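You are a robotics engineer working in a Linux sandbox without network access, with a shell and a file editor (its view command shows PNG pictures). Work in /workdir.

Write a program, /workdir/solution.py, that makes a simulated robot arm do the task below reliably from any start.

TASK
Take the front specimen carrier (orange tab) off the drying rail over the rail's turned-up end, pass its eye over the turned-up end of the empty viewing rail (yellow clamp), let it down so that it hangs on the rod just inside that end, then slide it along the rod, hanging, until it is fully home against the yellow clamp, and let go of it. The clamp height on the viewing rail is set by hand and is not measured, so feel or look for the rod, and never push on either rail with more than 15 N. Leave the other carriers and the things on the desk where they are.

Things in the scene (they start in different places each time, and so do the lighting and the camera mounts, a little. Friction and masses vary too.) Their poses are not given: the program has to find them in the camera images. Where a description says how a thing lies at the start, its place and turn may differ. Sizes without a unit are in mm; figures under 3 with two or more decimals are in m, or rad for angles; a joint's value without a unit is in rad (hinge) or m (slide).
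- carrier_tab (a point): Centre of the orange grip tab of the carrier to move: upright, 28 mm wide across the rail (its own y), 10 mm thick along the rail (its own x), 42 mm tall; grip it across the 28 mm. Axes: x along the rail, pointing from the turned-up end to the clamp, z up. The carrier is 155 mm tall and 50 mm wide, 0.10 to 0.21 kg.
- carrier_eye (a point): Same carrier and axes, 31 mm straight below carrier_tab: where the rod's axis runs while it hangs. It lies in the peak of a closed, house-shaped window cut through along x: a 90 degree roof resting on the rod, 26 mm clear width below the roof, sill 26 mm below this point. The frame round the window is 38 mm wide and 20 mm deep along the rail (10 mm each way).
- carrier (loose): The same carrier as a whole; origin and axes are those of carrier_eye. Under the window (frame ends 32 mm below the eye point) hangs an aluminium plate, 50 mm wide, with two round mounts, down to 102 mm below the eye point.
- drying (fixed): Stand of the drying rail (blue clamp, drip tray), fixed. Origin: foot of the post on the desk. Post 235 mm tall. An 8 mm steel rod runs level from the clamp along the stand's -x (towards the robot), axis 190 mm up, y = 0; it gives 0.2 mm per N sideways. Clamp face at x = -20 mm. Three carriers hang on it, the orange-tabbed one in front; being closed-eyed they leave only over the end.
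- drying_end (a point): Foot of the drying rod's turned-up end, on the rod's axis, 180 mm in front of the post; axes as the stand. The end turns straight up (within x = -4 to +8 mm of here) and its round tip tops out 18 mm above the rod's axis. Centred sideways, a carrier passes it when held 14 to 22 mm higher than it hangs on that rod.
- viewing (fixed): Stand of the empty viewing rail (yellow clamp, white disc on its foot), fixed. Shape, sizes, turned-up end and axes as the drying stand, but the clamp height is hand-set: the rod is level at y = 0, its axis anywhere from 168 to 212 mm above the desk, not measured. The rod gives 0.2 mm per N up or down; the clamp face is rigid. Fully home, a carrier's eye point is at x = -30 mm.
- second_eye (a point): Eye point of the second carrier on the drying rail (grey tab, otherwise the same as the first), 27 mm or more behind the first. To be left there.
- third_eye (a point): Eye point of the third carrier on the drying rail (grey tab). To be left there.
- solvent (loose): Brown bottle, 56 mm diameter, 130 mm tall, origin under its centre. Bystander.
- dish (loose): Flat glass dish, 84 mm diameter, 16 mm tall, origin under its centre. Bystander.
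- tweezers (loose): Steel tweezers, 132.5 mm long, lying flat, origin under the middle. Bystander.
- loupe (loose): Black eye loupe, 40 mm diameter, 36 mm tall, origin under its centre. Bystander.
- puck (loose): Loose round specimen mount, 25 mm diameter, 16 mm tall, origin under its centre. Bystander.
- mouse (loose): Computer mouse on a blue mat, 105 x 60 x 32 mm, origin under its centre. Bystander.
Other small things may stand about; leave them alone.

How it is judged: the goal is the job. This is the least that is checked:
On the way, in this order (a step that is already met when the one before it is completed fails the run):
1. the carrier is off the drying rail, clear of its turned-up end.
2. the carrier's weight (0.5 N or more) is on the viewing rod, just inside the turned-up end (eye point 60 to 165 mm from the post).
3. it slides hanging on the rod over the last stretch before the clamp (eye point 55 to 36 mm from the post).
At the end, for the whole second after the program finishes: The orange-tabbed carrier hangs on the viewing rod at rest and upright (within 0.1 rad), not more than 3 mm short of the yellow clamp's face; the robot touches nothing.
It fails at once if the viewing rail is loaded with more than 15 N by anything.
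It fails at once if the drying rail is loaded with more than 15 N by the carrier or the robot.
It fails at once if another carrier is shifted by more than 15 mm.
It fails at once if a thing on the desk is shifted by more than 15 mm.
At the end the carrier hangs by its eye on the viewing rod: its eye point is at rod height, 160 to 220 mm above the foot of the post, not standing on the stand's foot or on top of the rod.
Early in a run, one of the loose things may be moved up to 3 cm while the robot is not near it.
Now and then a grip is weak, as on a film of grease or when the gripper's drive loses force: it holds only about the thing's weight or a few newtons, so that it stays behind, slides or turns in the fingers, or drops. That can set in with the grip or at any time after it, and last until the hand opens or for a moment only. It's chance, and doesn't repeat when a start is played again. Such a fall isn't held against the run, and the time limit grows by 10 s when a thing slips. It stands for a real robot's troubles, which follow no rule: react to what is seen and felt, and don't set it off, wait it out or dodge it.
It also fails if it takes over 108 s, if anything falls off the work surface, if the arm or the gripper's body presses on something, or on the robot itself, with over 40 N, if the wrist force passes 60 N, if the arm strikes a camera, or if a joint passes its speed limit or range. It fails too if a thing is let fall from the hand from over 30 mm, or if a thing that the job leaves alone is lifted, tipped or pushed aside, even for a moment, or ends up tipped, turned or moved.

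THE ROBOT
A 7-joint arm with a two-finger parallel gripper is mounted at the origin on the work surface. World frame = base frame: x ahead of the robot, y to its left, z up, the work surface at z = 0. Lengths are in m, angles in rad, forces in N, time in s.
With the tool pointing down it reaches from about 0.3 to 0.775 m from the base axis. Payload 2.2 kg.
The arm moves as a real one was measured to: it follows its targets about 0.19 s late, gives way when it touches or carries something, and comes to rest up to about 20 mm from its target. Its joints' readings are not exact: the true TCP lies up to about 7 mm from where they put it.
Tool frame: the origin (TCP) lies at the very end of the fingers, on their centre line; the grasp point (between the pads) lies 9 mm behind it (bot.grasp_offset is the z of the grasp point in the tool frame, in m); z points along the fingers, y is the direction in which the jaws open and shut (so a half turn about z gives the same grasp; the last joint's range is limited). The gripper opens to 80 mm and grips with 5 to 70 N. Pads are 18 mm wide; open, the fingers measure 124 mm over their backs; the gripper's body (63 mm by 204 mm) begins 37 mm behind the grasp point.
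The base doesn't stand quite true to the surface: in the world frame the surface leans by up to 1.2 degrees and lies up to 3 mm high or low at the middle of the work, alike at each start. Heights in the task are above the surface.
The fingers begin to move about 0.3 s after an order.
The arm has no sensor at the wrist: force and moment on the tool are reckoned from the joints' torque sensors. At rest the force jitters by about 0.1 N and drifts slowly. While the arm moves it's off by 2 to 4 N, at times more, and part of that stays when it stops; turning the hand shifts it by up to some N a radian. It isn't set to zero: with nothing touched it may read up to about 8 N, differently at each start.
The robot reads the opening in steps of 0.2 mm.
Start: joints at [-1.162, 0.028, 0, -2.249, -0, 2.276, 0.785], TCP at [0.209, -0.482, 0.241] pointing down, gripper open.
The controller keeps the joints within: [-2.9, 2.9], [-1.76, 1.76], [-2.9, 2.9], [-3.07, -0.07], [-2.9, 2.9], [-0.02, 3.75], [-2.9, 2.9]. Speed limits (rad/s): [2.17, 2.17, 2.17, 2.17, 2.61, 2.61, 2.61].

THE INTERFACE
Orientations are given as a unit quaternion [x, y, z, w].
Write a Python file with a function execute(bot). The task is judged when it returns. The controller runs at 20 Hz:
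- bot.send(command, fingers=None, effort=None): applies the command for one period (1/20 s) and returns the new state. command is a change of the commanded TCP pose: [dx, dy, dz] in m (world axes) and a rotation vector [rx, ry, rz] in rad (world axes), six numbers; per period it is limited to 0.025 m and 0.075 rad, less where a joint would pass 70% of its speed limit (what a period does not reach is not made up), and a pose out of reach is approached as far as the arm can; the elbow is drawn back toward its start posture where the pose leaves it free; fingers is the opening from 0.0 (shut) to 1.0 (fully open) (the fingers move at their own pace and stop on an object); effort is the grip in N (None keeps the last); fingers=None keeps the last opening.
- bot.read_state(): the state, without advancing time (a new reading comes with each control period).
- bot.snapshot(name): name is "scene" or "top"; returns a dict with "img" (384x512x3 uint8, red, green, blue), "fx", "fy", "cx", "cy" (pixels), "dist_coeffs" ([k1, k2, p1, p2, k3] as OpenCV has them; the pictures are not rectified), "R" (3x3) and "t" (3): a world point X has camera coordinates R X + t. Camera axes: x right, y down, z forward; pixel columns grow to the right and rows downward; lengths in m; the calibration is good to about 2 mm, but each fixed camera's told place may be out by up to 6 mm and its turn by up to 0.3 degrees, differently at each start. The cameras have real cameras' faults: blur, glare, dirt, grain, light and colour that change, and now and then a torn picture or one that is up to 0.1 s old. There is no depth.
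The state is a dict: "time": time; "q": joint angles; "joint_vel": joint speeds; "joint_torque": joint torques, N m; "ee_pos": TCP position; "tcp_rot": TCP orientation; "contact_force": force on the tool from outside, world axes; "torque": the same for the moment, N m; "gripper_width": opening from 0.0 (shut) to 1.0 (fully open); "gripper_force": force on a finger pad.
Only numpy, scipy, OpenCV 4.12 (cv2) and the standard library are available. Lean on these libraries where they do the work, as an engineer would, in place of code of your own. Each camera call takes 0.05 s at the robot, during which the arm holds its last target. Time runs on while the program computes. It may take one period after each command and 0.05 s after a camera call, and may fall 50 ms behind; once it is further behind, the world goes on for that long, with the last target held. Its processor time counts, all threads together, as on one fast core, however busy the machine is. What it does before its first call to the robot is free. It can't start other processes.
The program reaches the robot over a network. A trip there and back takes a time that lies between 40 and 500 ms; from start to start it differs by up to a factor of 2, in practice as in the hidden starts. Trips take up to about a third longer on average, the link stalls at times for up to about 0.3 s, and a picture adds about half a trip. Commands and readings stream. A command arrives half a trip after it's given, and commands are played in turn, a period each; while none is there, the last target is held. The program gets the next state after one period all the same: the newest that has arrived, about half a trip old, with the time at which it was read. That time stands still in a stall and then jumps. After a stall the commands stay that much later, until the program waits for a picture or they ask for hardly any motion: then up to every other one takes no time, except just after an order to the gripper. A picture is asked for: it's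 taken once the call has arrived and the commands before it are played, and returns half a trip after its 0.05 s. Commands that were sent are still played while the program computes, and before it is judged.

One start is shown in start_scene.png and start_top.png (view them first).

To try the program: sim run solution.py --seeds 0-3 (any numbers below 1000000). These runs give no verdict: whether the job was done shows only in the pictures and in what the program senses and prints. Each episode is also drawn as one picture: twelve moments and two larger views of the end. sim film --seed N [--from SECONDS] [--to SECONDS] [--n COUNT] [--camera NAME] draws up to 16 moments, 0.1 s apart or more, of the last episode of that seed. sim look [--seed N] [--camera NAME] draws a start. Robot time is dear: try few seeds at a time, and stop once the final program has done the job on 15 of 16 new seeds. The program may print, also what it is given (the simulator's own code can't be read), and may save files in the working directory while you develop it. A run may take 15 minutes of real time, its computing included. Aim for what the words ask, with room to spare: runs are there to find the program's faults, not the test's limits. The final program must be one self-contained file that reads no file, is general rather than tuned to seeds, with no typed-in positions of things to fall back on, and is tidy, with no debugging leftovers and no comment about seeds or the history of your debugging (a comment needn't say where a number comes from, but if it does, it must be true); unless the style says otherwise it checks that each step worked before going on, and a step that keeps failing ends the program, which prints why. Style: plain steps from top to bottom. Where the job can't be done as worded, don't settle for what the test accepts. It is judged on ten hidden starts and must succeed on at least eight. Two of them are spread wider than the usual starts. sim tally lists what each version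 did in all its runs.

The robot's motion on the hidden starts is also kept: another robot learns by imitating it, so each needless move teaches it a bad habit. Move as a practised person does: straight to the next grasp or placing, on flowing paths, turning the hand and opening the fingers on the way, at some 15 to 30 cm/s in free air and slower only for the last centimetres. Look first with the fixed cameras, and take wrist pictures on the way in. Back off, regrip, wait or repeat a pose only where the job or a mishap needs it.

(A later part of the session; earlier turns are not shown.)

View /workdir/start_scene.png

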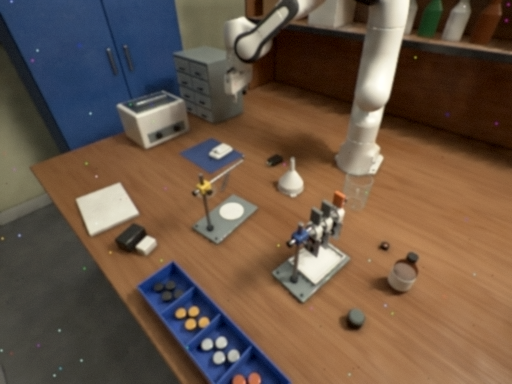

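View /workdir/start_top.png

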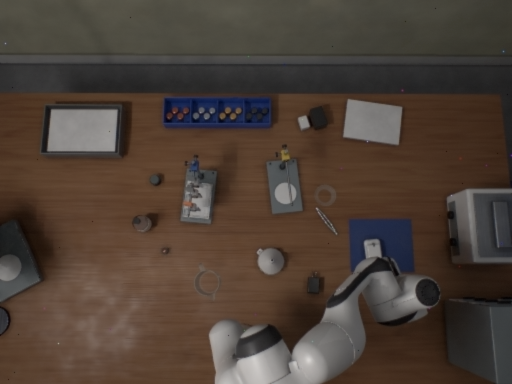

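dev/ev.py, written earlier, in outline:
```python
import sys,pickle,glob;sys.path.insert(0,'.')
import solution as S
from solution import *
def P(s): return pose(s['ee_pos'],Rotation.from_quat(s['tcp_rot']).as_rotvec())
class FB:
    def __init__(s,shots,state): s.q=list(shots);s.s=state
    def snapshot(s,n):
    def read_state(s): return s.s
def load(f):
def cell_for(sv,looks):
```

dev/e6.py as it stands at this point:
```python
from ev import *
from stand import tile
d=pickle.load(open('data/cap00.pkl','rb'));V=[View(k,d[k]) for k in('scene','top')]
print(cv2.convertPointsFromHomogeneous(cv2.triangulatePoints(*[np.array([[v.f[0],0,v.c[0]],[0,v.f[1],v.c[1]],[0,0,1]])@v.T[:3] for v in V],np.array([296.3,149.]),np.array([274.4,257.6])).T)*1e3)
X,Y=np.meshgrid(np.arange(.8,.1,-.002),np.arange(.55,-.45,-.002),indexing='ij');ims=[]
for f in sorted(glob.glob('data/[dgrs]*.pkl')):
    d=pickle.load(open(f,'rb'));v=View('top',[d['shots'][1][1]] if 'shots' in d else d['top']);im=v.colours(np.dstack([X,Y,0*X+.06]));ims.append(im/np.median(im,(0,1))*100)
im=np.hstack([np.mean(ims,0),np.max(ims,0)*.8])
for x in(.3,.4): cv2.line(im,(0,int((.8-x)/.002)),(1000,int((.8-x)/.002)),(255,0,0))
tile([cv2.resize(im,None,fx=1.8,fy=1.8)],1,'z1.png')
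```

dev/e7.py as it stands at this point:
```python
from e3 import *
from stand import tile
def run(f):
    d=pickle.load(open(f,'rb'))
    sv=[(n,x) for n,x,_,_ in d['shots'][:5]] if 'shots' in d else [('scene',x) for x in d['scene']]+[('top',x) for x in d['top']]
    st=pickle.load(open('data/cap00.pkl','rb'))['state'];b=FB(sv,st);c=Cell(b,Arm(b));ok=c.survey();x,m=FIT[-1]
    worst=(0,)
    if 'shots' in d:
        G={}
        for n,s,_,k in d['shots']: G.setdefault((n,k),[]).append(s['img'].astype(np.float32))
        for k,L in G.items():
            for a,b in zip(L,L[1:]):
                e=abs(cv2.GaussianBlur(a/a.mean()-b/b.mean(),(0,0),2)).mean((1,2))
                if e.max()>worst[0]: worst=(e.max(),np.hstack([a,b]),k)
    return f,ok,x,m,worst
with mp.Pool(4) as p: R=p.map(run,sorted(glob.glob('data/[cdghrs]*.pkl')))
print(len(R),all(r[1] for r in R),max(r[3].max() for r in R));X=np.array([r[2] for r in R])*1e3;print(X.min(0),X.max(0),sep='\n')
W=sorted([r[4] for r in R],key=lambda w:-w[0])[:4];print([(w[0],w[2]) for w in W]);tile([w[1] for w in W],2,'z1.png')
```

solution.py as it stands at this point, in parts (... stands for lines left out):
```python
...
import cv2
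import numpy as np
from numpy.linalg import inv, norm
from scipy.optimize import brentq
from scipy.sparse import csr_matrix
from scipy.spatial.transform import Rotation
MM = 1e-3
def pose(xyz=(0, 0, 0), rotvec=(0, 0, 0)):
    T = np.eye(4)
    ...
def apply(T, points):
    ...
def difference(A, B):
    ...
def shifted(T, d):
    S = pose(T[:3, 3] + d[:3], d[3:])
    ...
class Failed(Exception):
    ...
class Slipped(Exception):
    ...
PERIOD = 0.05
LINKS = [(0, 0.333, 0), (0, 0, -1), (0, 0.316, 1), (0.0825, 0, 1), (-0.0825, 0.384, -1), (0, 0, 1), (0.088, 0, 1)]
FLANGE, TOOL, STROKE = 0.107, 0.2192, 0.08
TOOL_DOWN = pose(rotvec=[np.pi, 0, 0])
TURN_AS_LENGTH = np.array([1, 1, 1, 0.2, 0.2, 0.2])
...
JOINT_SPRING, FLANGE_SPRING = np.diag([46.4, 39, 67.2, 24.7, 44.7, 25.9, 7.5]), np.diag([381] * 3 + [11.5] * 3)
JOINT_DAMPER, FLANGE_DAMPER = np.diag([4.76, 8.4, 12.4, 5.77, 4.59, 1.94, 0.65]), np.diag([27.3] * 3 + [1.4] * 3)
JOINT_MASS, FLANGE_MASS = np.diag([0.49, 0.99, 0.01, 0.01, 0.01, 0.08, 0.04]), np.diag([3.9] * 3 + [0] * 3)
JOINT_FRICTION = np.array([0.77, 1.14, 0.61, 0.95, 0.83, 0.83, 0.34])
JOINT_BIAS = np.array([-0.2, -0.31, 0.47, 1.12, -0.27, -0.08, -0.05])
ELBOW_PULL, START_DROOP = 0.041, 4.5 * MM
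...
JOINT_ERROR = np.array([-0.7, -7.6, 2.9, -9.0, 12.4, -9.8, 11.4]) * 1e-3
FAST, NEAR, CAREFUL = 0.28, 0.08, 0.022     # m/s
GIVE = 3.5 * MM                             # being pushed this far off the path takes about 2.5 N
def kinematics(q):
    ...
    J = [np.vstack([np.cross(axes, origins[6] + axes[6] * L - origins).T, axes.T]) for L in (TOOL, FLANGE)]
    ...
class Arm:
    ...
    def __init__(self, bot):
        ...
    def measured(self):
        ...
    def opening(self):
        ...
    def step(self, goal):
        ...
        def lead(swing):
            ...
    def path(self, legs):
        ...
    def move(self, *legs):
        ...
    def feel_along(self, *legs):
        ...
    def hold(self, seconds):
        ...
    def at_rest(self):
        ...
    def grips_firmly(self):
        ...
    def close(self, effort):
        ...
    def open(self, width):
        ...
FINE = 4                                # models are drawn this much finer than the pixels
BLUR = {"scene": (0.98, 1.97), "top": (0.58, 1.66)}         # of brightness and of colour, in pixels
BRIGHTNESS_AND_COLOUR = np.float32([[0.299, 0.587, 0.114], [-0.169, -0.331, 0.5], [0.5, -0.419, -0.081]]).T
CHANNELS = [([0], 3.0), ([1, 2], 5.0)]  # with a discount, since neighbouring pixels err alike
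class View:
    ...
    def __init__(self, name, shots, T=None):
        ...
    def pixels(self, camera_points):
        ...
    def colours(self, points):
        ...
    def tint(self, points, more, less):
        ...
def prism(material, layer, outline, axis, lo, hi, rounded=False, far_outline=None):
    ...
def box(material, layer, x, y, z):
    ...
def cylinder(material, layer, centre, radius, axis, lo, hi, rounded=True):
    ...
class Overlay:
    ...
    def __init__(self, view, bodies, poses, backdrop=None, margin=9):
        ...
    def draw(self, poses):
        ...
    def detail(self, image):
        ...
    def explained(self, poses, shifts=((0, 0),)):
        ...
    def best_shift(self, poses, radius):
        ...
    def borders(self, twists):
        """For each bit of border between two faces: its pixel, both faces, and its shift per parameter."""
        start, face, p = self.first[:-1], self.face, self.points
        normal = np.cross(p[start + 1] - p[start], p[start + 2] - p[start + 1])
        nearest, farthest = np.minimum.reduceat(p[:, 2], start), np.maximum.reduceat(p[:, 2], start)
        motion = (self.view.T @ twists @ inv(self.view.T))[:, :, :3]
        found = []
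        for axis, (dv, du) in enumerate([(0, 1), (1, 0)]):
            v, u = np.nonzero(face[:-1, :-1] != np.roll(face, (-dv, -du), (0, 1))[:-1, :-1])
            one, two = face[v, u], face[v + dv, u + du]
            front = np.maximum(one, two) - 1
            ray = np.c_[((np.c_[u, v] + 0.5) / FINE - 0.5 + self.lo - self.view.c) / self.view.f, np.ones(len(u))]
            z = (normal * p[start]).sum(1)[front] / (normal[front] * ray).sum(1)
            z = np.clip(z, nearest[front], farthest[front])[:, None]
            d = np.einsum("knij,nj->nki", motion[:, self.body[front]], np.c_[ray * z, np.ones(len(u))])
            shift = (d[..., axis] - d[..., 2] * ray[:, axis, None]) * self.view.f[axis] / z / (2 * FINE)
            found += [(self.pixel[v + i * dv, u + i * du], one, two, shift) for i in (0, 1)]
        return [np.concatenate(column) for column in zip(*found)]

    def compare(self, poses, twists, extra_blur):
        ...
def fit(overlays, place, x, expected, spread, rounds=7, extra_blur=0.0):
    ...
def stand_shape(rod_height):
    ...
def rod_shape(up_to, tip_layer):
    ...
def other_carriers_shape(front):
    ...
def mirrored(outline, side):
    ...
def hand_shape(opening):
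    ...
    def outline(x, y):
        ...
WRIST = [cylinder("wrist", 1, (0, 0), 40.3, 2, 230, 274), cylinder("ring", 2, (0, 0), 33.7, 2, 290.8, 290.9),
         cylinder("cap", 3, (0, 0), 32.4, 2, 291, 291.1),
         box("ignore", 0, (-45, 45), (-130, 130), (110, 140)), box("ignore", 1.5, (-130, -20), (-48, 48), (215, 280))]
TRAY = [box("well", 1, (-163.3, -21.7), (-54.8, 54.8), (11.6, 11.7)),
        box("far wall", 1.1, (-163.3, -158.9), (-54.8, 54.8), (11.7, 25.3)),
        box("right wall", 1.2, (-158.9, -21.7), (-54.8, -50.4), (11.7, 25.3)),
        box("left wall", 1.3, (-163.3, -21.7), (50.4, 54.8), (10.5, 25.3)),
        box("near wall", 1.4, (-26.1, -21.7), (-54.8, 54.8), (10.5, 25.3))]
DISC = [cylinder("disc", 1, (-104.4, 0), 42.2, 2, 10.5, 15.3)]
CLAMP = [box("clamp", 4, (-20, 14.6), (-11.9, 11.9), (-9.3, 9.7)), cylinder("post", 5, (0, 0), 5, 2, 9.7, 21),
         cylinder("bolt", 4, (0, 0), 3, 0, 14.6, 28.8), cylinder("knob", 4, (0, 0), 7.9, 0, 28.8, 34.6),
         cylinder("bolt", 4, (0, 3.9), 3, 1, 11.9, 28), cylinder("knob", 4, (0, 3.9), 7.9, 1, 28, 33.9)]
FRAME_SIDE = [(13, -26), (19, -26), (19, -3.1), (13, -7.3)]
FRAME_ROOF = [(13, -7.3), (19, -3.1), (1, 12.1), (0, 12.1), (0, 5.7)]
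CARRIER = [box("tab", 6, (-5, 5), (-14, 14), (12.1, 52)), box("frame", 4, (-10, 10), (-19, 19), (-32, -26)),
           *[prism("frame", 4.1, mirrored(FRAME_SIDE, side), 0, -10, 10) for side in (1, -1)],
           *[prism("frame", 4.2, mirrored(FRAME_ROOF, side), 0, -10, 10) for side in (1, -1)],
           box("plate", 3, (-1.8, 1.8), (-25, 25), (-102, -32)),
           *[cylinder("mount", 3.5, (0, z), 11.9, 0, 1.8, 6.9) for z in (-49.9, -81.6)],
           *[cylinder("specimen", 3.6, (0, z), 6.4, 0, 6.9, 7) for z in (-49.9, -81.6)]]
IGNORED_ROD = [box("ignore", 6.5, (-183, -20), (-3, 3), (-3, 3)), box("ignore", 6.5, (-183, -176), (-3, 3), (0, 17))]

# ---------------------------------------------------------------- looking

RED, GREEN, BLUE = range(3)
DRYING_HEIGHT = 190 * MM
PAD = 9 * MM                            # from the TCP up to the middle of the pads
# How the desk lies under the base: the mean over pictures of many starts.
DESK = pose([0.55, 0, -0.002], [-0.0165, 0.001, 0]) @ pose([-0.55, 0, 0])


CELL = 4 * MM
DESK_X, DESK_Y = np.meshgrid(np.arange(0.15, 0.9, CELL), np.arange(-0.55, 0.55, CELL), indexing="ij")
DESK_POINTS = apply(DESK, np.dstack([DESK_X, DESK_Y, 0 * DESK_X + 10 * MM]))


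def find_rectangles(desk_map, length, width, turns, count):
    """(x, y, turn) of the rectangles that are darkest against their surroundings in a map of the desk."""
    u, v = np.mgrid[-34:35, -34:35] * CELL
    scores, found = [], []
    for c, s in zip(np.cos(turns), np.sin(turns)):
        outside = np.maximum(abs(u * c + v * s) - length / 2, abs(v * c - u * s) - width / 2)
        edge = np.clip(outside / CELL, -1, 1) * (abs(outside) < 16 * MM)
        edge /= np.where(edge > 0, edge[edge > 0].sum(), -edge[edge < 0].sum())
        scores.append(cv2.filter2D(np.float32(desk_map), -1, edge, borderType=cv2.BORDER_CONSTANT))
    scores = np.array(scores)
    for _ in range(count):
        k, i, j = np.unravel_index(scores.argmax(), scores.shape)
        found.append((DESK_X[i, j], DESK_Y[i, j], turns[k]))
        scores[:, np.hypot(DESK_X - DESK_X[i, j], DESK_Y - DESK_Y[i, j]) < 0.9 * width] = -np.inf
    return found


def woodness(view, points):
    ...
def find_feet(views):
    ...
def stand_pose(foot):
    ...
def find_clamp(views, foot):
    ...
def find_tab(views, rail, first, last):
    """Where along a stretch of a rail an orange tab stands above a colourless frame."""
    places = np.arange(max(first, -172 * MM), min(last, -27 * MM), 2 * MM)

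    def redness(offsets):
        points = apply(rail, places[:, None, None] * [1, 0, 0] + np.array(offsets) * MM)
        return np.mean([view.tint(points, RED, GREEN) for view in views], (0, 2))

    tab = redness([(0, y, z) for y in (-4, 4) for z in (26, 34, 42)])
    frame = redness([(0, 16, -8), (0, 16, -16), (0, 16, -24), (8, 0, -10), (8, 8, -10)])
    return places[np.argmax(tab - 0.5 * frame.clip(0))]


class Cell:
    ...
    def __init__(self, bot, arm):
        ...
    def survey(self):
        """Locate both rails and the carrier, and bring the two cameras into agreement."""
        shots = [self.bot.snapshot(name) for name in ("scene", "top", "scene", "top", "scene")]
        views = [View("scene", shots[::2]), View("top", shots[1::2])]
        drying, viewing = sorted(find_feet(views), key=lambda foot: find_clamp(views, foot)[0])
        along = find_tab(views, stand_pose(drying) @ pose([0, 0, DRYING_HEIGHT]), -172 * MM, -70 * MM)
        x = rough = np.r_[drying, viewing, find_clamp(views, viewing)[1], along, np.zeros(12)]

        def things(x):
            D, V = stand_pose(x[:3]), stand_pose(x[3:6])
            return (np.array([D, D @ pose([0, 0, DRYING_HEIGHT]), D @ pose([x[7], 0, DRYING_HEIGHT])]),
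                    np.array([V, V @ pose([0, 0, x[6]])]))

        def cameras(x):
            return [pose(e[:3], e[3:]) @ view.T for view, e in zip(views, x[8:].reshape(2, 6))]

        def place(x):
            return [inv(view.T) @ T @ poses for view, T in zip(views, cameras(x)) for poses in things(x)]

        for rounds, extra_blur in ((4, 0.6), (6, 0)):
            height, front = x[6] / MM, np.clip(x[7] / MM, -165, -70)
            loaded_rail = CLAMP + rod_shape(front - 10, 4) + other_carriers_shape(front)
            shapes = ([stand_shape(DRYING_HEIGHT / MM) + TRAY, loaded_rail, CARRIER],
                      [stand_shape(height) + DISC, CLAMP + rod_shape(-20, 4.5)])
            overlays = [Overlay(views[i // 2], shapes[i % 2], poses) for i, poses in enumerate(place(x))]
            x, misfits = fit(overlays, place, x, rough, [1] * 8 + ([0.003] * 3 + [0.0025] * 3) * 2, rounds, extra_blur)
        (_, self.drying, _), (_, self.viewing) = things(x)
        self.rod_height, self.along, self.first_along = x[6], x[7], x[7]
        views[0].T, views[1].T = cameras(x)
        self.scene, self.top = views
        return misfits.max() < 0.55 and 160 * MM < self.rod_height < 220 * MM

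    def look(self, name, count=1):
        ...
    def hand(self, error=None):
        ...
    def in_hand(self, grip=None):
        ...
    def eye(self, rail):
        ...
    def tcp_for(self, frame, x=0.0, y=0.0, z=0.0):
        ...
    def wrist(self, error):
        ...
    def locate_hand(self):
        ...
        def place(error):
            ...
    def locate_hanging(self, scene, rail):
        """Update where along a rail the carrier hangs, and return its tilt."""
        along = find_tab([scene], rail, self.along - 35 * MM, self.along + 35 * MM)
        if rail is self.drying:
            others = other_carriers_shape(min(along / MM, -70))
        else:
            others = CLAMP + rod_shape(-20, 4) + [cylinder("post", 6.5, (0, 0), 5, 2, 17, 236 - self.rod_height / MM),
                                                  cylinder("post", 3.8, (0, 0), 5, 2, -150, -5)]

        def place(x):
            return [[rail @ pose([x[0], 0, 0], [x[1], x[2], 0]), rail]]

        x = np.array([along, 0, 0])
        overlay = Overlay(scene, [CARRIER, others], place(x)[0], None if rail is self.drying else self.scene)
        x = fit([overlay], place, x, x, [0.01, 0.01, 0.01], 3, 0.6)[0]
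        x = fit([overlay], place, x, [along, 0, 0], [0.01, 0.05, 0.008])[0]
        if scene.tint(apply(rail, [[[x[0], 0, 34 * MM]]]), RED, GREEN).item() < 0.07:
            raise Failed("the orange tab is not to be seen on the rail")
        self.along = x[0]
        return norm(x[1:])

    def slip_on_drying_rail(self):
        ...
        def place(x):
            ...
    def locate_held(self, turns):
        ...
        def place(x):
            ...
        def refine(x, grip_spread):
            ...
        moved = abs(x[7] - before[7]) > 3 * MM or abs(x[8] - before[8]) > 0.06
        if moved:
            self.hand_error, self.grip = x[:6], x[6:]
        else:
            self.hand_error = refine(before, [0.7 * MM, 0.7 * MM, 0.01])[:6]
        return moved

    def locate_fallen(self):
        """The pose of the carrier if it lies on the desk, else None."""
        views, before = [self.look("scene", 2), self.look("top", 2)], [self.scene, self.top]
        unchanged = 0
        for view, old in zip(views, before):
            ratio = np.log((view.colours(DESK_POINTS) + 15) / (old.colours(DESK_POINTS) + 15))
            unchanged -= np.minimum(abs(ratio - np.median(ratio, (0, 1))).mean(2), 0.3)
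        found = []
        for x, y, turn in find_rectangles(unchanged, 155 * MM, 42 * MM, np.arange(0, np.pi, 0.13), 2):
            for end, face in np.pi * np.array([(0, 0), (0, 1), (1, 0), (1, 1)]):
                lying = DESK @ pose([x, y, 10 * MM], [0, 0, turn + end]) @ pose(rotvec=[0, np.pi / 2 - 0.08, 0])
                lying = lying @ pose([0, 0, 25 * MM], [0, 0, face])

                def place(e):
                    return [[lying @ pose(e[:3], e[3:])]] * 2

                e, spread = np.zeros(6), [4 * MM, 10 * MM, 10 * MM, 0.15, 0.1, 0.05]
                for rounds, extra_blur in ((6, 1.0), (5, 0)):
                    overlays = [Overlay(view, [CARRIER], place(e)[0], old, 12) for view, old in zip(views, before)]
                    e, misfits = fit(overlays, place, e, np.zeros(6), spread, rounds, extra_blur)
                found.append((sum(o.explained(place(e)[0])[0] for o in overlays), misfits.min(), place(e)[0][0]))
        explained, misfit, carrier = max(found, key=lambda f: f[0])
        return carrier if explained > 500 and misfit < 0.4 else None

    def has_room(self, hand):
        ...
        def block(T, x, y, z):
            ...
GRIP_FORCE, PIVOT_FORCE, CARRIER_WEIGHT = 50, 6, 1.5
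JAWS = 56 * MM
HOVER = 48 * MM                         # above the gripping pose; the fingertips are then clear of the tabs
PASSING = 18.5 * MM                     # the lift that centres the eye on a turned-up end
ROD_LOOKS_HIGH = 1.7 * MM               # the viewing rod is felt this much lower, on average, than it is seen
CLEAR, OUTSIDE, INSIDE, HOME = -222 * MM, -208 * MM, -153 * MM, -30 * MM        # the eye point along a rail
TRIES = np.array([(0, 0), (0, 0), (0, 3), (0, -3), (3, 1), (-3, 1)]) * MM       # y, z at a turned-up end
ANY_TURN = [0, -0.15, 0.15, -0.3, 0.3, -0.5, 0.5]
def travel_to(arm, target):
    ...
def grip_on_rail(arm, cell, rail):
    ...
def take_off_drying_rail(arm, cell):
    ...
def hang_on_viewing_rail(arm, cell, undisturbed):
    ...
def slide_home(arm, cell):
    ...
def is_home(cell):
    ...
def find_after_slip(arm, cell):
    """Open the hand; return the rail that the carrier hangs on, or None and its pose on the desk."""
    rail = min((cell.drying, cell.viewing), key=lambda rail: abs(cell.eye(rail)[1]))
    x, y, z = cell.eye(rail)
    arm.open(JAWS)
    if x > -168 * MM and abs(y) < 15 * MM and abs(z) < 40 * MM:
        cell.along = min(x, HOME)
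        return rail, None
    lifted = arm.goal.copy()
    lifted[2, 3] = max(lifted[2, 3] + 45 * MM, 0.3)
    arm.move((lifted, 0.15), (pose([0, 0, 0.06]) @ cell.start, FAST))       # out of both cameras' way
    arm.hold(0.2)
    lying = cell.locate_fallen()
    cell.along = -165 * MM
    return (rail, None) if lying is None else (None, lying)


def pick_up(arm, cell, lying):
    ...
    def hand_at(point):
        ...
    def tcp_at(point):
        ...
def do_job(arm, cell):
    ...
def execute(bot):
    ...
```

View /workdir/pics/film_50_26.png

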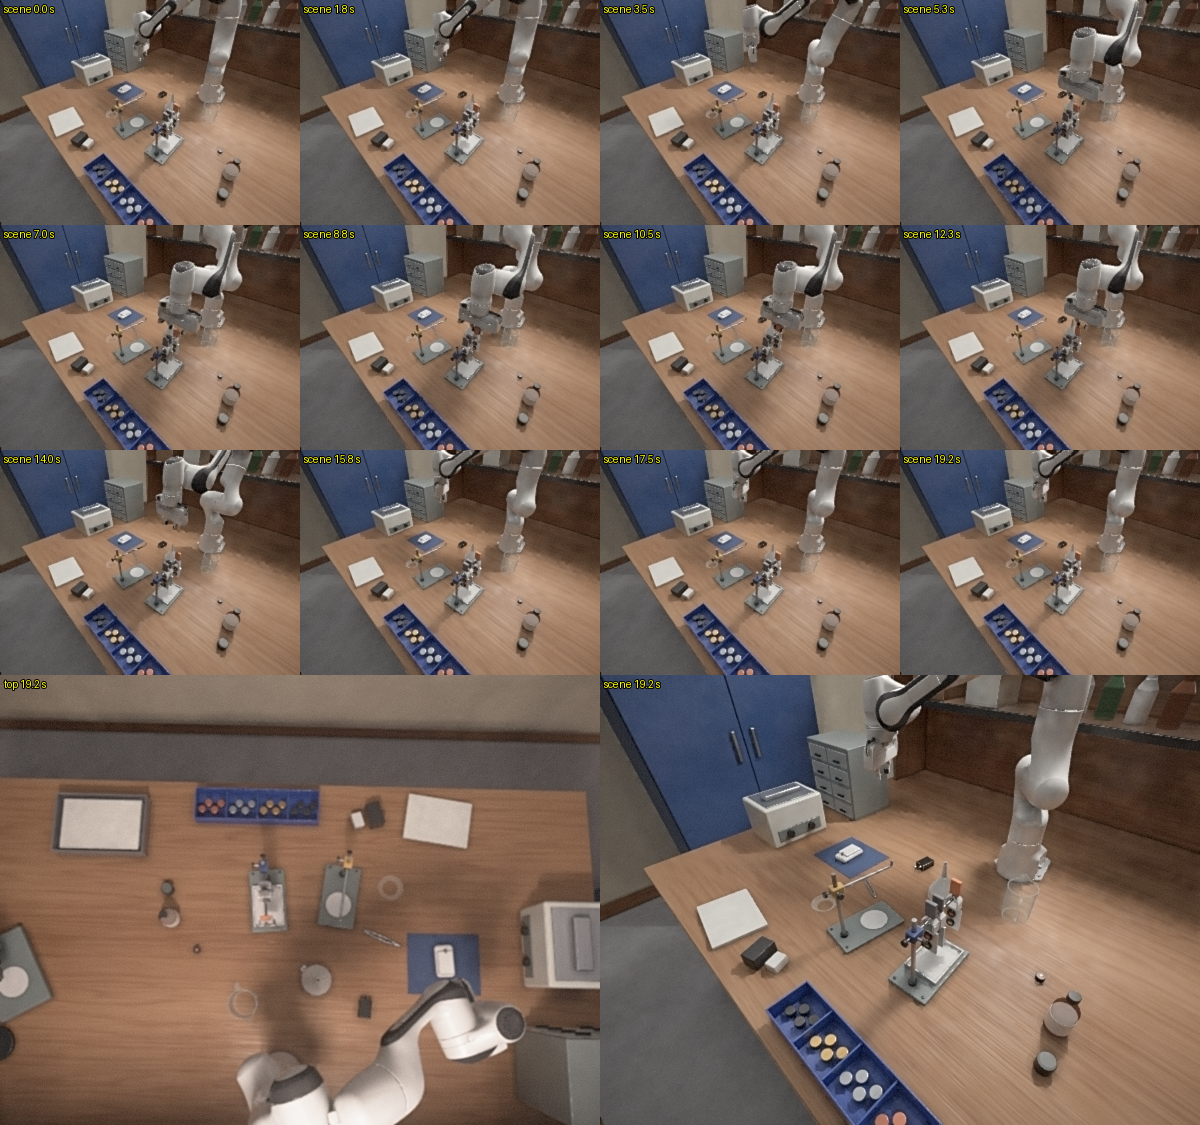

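```bash
cd /workdir && export OMP_NUM_THREADS=1 OPENBLAS_NUM_THREADS=1 && python - <<'E'
s=open('solution.py').read()
s=s.replace('''    def locate_fallen(self):
        """The pose of the carrier if it lies on the desk, else None."""''','''    def locate_fallen(self, lost_at):
        """The pose of the carrier if it lies on the desk near the point where it was lost, else None."""''')
s=s.replace('''        found = []
        for x, y, turn in find_rectangles(unchanged,''','''        unchanged *= np.hypot(DESK_X - lost_at[0], DESK_Y - lost_at[1]) < 0.28
        found = []
        for x, y, turn in find_rectangles(unchanged,''')
s=s.replace("lying = cell.locate_fallen()","lying = cell.locate_fallen(lifted[:3, 3])")
s=s.replace('''@ pose([-0.55, 0, 0])


CELL''','''@ pose([-0.55, 0, 0])
CELL''')
open('solution.py','w').write(s)
open('dev/sol_dbg.py','w').write(s.replace("        return carrier if explained > 500","        print('   ',explained,misfit,carrier[:3,3],carrier[2,:3],[v.tint(apply(carrier,[[[0,y,z*MM] for y in(-.006,.006) for z in(28,36,44)]]),RED,GREEN).mean() for v in views],[v.tint(apply(carrier,[[[0,y,z*MM] for y in(-.006,.006) for z in(28,36,44)]]),RED,GREEN).mean() for v in before])\n        return carrier if explained > 500"))
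E
cat > dev/e6.py <<'E'
import sys;sys.path.insert(0,'dev');import sol_dbg;sys.modules['solution']=sol_dbg
from ev import *
np.set_printoptions(precision=3)
for f in sorted(glob.glob('data/d*.pkl')):
    d=pickle.load(open(f,'rb'));sh=d['shots'];sv=[(n,x) for n,x,_,_ in sh[:5]];c=cell_for(sv,{'hover':(0,sh[0][2])})
    # the look from the park pose
    idx=[i for i,s in enumerate(sh) if i>5 and s[2]['ee_pos'][1]<-.4]
    if not idx: print(f,'no park look');continue
    L=d['log'];k=[i for i,l in enumerate(L) if l['s']['gripper_force']>25 and i<sh[idx[0]][3]][-1]
    at(c,([(sh[i][0],sh[i][1]) for i in idx[:4]],sh[idx[3]][2]));print(f,L[k]['s']['ee_pos']);r=c.locate_fallen(L[k]['s']['ee_pos']);print('   ',r is not None)
E
python dev/e6.py
```

```text
data/d0571.pkl [ 0.502 -0.101  0.214]
    14392.853553791938 0.06359665 [ 0.599 -0.1    0.027] [0.989 0.095 0.117] [np.float32(0.11985614), np.float32(0.10460076)] [np.float32(-0.0050698095), np.float32(0.0047445125)]
    True
data/d1764.pkl [0.44  0.057 0.223]
    32608.33532927897 0.0317232 [0.551 0.024 0.009] [0.999 0.037 0.023] [np.float32(0.16945195), np.float32(0.12475645)] [np.float32(0.12394947), np.float32(0.11900175)]
    True
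data/d1796.pkl no park look
data/d5564.pkl [0.47  0.052 0.226]
    3021.8311865079713 0.031891383 [ 0.319 -0.031  0.006] [ 0.999 -0.053  0.01 ] [np.float32(0.0027132116), np.float32(0.07455074)] [np.float32(0.06260633), np.float32(0.072438024)]
    True
data/d7251.pkl [0.434 0.105 0.238]
    5710.241444922747 0.19290939 [0.527 0.102 0.016] [-0.999  0.019 -0.043] [np.float32(0.16978474), np.float32(0.069726124)] [np.float32(-0.031772185), np.float32(-0.006491723)]
    True
data/d7301.pkl [ 0.438 -0.119  0.213]
    1981.4073074287303 0.11044616 [ 0.448 -0.151  0.01 ] [-0.974  0.046  0.223] [np.float32(0.25200734), np.float32(0.027709248)] [np.float32(0.17426012), np.float32(0.103841454)]
    True
data/d7919.pkl [0.453 0.    0.229]
    25238.879965100125 0.022914791 [0.557 0.043 0.008] [1.    0.027 0.007] [np.float32(0.1415847), np.float32(0.21320134)] [np.float32(0.08017413), np.float32(0.12042931)]
    True
```

```bash
cd /workdir && export OMP_NUM_THREADS=1 OPENBLAS_NUM_THREADS=1 && cat > dev/e7.py <<'E'
from ev import *
import multiprocessing as mp
np.set_printoptions(precision=2)
def sc(c,views,rail,last):
    a=find_tab(views,rail,-.172,last)
    pts=lambda o:apply(rail,(np.array(o)*MM+[a,0,0])[None])
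    tab=pts([(0,y,z) for y in(-4,4) for z in(26,34,42)]);fr=pts([(0, 16, -8), (0, 16, -16), (0, 16, -24), (8, 0, -10), (8, 8, -10)])
    wood=[np.median(v.tint(DESK_POINTS,RED,GREEN)) for v in views]
    return np.array([a]+[v.tint(tab,RED,GREEN).mean() for v in views]+[views[0].tint(fr,RED,GREEN).mean()]+wood)
def run(f):
    d=pickle.load(open(f,'rb'))
    if 'shots' not in d: return
    sh=d['shots'];sv=[(n,x) for n,x,_,_ in sh[:5]];c=cell_for(sv,{'hover':(0,sh[0][2])})
    o=f+' start dry %s view %s'%(sc(c,[c.scene,c.top],c.drying,-.07),sc(c,[c.scene,c.top],c.viewing,-.07))
    idx=[i for i,s in enumerate(sh) if i>5 and s[2]['ee_pos'][1]<-.4]
    if idx:
        at(c,([(sh[i][0],sh[i][1]) for i in idx[:4]],sh[idx[3]][2]));v=[c.look('scene',2),c.look('top',2)]
        o+='\n      park dry %s view %s'%(sc(c,v,c.drying,-.07),sc(c,v,c.viewing,-.07))
    return o
with mp.Pool(4) as p:
    for r in p.map(run,sorted(glob.glob('data/[drs]*.pkl'))):
        if r: print(r)
E
python dev/e7.py
```

```text
data/d0571.pkl start dry [-0.14  0.17  0.15  0.    0.09  0.13] view [-0.15  0.1   0.01  0.08  0.09  0.13]
      park dry [-0.13  0.1  -0.    0.09  0.09  0.13] view [-0.13  0.09  0.06  0.07  0.09  0.13]
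data/d1764.pkl start dry [-0.15  0.19  0.12  0.03  0.13  0.12] view [-0.08  0.13 -0.    0.13  0.13  0.12]
      park dry [-0.13  0.13  0.01  0.13  0.13  0.12] view [-0.08  0.13 -0.    0.13  0.13  0.12]
data/d1796.pkl start dry [-0.13  0.22  0.16  0.03  0.12  0.12] view [-0.1   0.13  0.01  0.12  0.12  0.12]
data/d5564.pkl start dry [-0.14  0.25  0.08 -0.    0.07  0.08] view [-0.17  0.07 -0.02  0.09  0.07  0.08]
      park dry [-0.16  0.26  0.08 -0.    0.07  0.08] view [-0.17  0.08 -0.02  0.09  0.07  0.08]
data/d7251.pkl start dry [-0.13  0.23  0.05 -0.01  0.09  0.08] view [-0.13  0.12 -0.01  0.11  0.09  0.08]
      park dry [-0.17  0.1  -0.    0.11  0.09  0.08] view [-0.13  0.12  0.    0.11  0.09  0.08]
data/d7301.pkl start dry [-0.13  0.4   0.03  0.02  0.15  0.07] view [-0.08  0.17  0.01  0.16  0.15  0.07]
      park dry [-0.12  0.15  0.01  0.13  0.15  0.07] view [-0.15  0.17  0.    0.15  0.15  0.07]
data/d7919.pkl start dry [-0.13  0.24  0.15  0.02  0.09  0.12] view [-0.17  0.07  0.    0.05  0.09  0.12]
      park dry [-0.17  0.1   0.01  0.08  0.09  0.12] view [-0.17  0.07  0.    0.05  0.09  0.12]
data/r0041.pkl start dry [-0.13  0.22  0.19  0.    0.11  0.14] view [-0.17  0.1   0.01  0.06  0.11  0.14]
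data/r1796.pkl start dry [-0.13  0.22  0.16  0.03  0.12  0.12] view [-0.1   0.13  0.01  0.12  0.12  0.12]
data/r2980.pkl start dry [-0.14  0.23  0.15 -0.02  0.08  0.11] view [-0.15  0.08  0.02 -0.01  0.08  0.11]
data/r3919.pkl start dry [-0.13  0.27  0.17  0.01  0.13  0.14] view [-0.17  0.13  0.02  0.12  0.13  0.14]
data/r4075.pkl start dry [-0.14  0.26  0.15  0.04  0.13  0.11] view [-0.17  0.13  0.    0.12  0.13  0.11]
data/r5564.pkl start dry [-0.14  0.25  0.08 -0.    0.07  0.08] view [-0.17  0.07 -0.02  0.09  0.07  0.08]
data/r6062.pkl start dry [-0.14  0.2   0.15  0.02  0.11  0.15] view [-0.09  0.11  0.04  0.1   0.11  0.15]
data/r6761.pkl start dry [-0.14  0.24  0.13  0.03  0.12  0.13] view [-0.17  0.12 -0.01  0.07  0.12  0.13]
data/r7880.pkl start dry [-0.14  0.23  0.16 -0.    0.1   0.13] view [-0.07  0.09  0.    0.06  0.1   0.13]
data/r7942.pkl start dry [-0.15  0.19  0.13 -0.02  0.09  0.11] view [-0.07  0.11 -0.02  0.04  0.09  0.11]
data/r8878.pkl start dry [-0.14  0.17  0.14  0.01  0.08  0.11] view [-0.17  0.04  0.    0.01  0.08  0.11]
data/r8887.pkl start dry [-0.13  0.28  0.17  0.04  0.15  0.16] view [-0.13  0.16  0.03  0.15  0.15  0.16]
data/s7880.pkl start dry [-0.14  0.23  0.16 -0.    0.1   0.13] view [-0.07  0.09  0.    0.06  0.1   0.13]
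data/s7942.pkl start dry [-0.15  0.19  0.13 -0.02  0.09  0.11] view [-0.07  0.11 -0.02  0.04  0.09  0.11]
```

```bash
cd /workdir && export OMP_NUM_THREADS=1 OPENBLAS_NUM_THREADS=1 && python - <<'E'
s=open('solution.py').read()
def rep(a,b):
    global s
    assert s.count(a)==1,a
    s=s.replace(a,b)
rep('''    """Where along a stretch of a rail an orange tab stands above a colourless frame."""''','''    """Where along a stretch of a rail an orange tab stands above a colourless frame, and how plainly."""''')
rep('''    return places[np.argmax(tab - 0.5 * frame.clip(0))]
''','''    best = np.argmax(tab - 0.5 * frame.clip(0))
    return places[best], tab[best] - frame[best]
''')
rep("-172 * MM, -70 * MM)\n        x = rough","-172 * MM, -70 * MM)[0]\n        x = rough")
rep("self.along - 35 * MM, self.along + 35 * MM)","self.along - 35 * MM, self.along + 35 * MM)[0]")
rep('''    def locate_fallen(self, lost_at):
        """The pose of the carrier if it lies on the desk near the point where it was lost, else None."""''','''    def hangs_on(self, rail):
        """Whether the carrier hangs near the end of a rail."""
        self.along, plainness = find_tab([self.look("scene", 2)], rail, -172 * MM, -110 * MM)
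        return plainness > 0.12

    def locate_fallen(self, lost_at):
        """The pose of the carrier, lying on the desk near the point where it was lost."""''')
rep('''                    e, misfits = fit(overlays, place, e, np.zeros(6), spread, rounds, extra_blur)
                found.append((sum(o.explained(place(e)[0])[0] for o in overlays), misfits.min(), place(e)[0][0]))
        explained, misfit, carrier = max(found, key=lambda f: f[0])
        return carrier if explained > 500 and misfit < 0.4 else None
''','''                    e = fit(overlays, place, e, np.zeros(6), spread, rounds, extra_blur)[0]
                carrier = place(e)[0][0]
                tab = apply(carrier, np.array([[(0, y, z) for y in (-6, 6) for z in (28, 36, 44)]]) * MM)
                if min(view.tint(tab, RED, GREEN).mean() for view in views) > 0.04:
                    found.append((sum(overlay.explained([carrier])[0] for overlay in overlays), carrier))
        explained, carrier = max(found, key=lambda f: f[0], default=(0, None))
        if explained < 3000:
            raise Failed("the carrier neither hangs on a rail nor is seen lying on the desk")
        return carrier
''')
rep('''    arm.move((lifted, 0.15), (pose([0, 0, 0.06]) @ cell.start, FAST))       # out of both cameras' way
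    arm.hold(0.2)
    lying = cell.locate_fallen(lifted[:3, 3])
    cell.along = -165 * MM
    return (rail, None) if lying is None else (None, lying)
''','''    out_of_sight = pose([0, 0, 0.06]) @ cell.start
    for leg in ((lifted, 0.15), (out_of_sight, FAST)):
        arm.move(leg)
        arm.hold(0.2)
        if cell.hangs_on(rail):
            return rail, None
    return None, cell.locate_fallen(lifted[:3, 3])
''')
open('solution.py','w').write(s)
E
cat > dev/e6.py <<'E'
from ev import *
import multiprocessing as mp
np.set_printoptions(precision=3)
def run(f):
    d=pickle.load(open(f,'rb'))
    if 'shots' not in d: return
    sh=d['shots'];sv=[(n,x) for n,x,_,_ in sh[:5]];c=cell_for(sv,{'hover':(0,sh[0][2])})
    v=View('scene',[sh[6][1],sh[7][1]],c.scene.T)
    o='%s hover %s %s'%(f,np.array(find_tab([v],c.drying,-.172,-.11)),np.array(find_tab([v],c.viewing,-.172,-.11)))
    idx=[i for i,s in enumerate(sh) if i>5 and s[2]['ee_pos'][1]<-.4]
    if idx:
        L=d['log'];k=[i for i,l in enumerate(L) if l['s']['gripper_force']>25 and i<sh[idx[0]][3]][-1]
        at(c,([(sh[i][0],sh[i][1]) for i in idx[:4]],sh[idx[3]][2]));o+=' hangs %s %s'%(c.hangs_on(c.drying),c.hangs_on(c.viewing))
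        try: o+=str(c.locate_fallen(L[k]['s']['ee_pos'])[:3,3])
        except Failed as e: o+=str(e)
    return o
with mp.Pool(4) as p:
    for r in p.map(run,sorted(glob.glob('data/[drs]*.pkl'))):
        if r: print(r)
E
python dev/e6.py; awk 'length>120' solution.py
```

```text
data/d0571.pkl hover [-0.134  0.167] [-0.146  0.013] hangs False False[ 0.599 -0.1    0.027]
data/d1764.pkl hover [-0.14   0.186] [-0.154 -0.009] hangs False False[0.551 0.024 0.009]
data/d1796.pkl hover [-0.134  0.177] [-0.146  0.004]
data/d5564.pkl hover [-0.142  0.25 ] [-0.172 -0.012] hangs True Falsethe carrier neither hangs on a rail nor is seen lying on the desk
data/d7251.pkl hover [-0.138  0.222] [-0.126  0.007] hangs False False[0.527 0.102 0.016]
data/d7301.pkl hover [-0.126  0.397] [-0.144  0.004] hangs False Falsethe carrier neither hangs on a rail nor is seen lying on the desk
data/d7919.pkl hover [-0.126  0.214] [-0.172  0.01 ] hangs False False[0.557 0.043 0.008]
data/r0041.pkl hover [-0.13  0.16] [-0.146  0.008]
data/r1796.pkl hover [-0.134  0.083] [-0.114  0.003]
data/r2980.pkl hover [-0.138  0.257] [-0.156  0.094]
data/r3919.pkl hover [-0.126  0.245] [-0.172  0.009]
data/r4075.pkl hover [-0.134  0.198] [-0.172  0.011]
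data/r5564.pkl hover [-0.172 -0.   ] [-0.172 -0.004]
data/r6062.pkl hover [-0.146  0.186] [-0.112  0.026]
data/r6761.pkl hover [-0.14   0.217] [-0.17   0.047]
data/r7880.pkl hover [-0.136  0.244] [-0.112  0.006]
data/r7942.pkl hover [-0.15   0.174] [-0.172  0.023]
data/r8878.pkl hover [-0.144  0.163] [-0.172  0.04 ]
data/r8887.pkl hover [-0.126  0.244] [-0.126  0.004]
data/s7880.pkl hover [-0.136  0.247] [-0.112  0.007]
data/s7942.pkl hover [-0.15   0.175] [-0.172  0.024]
```

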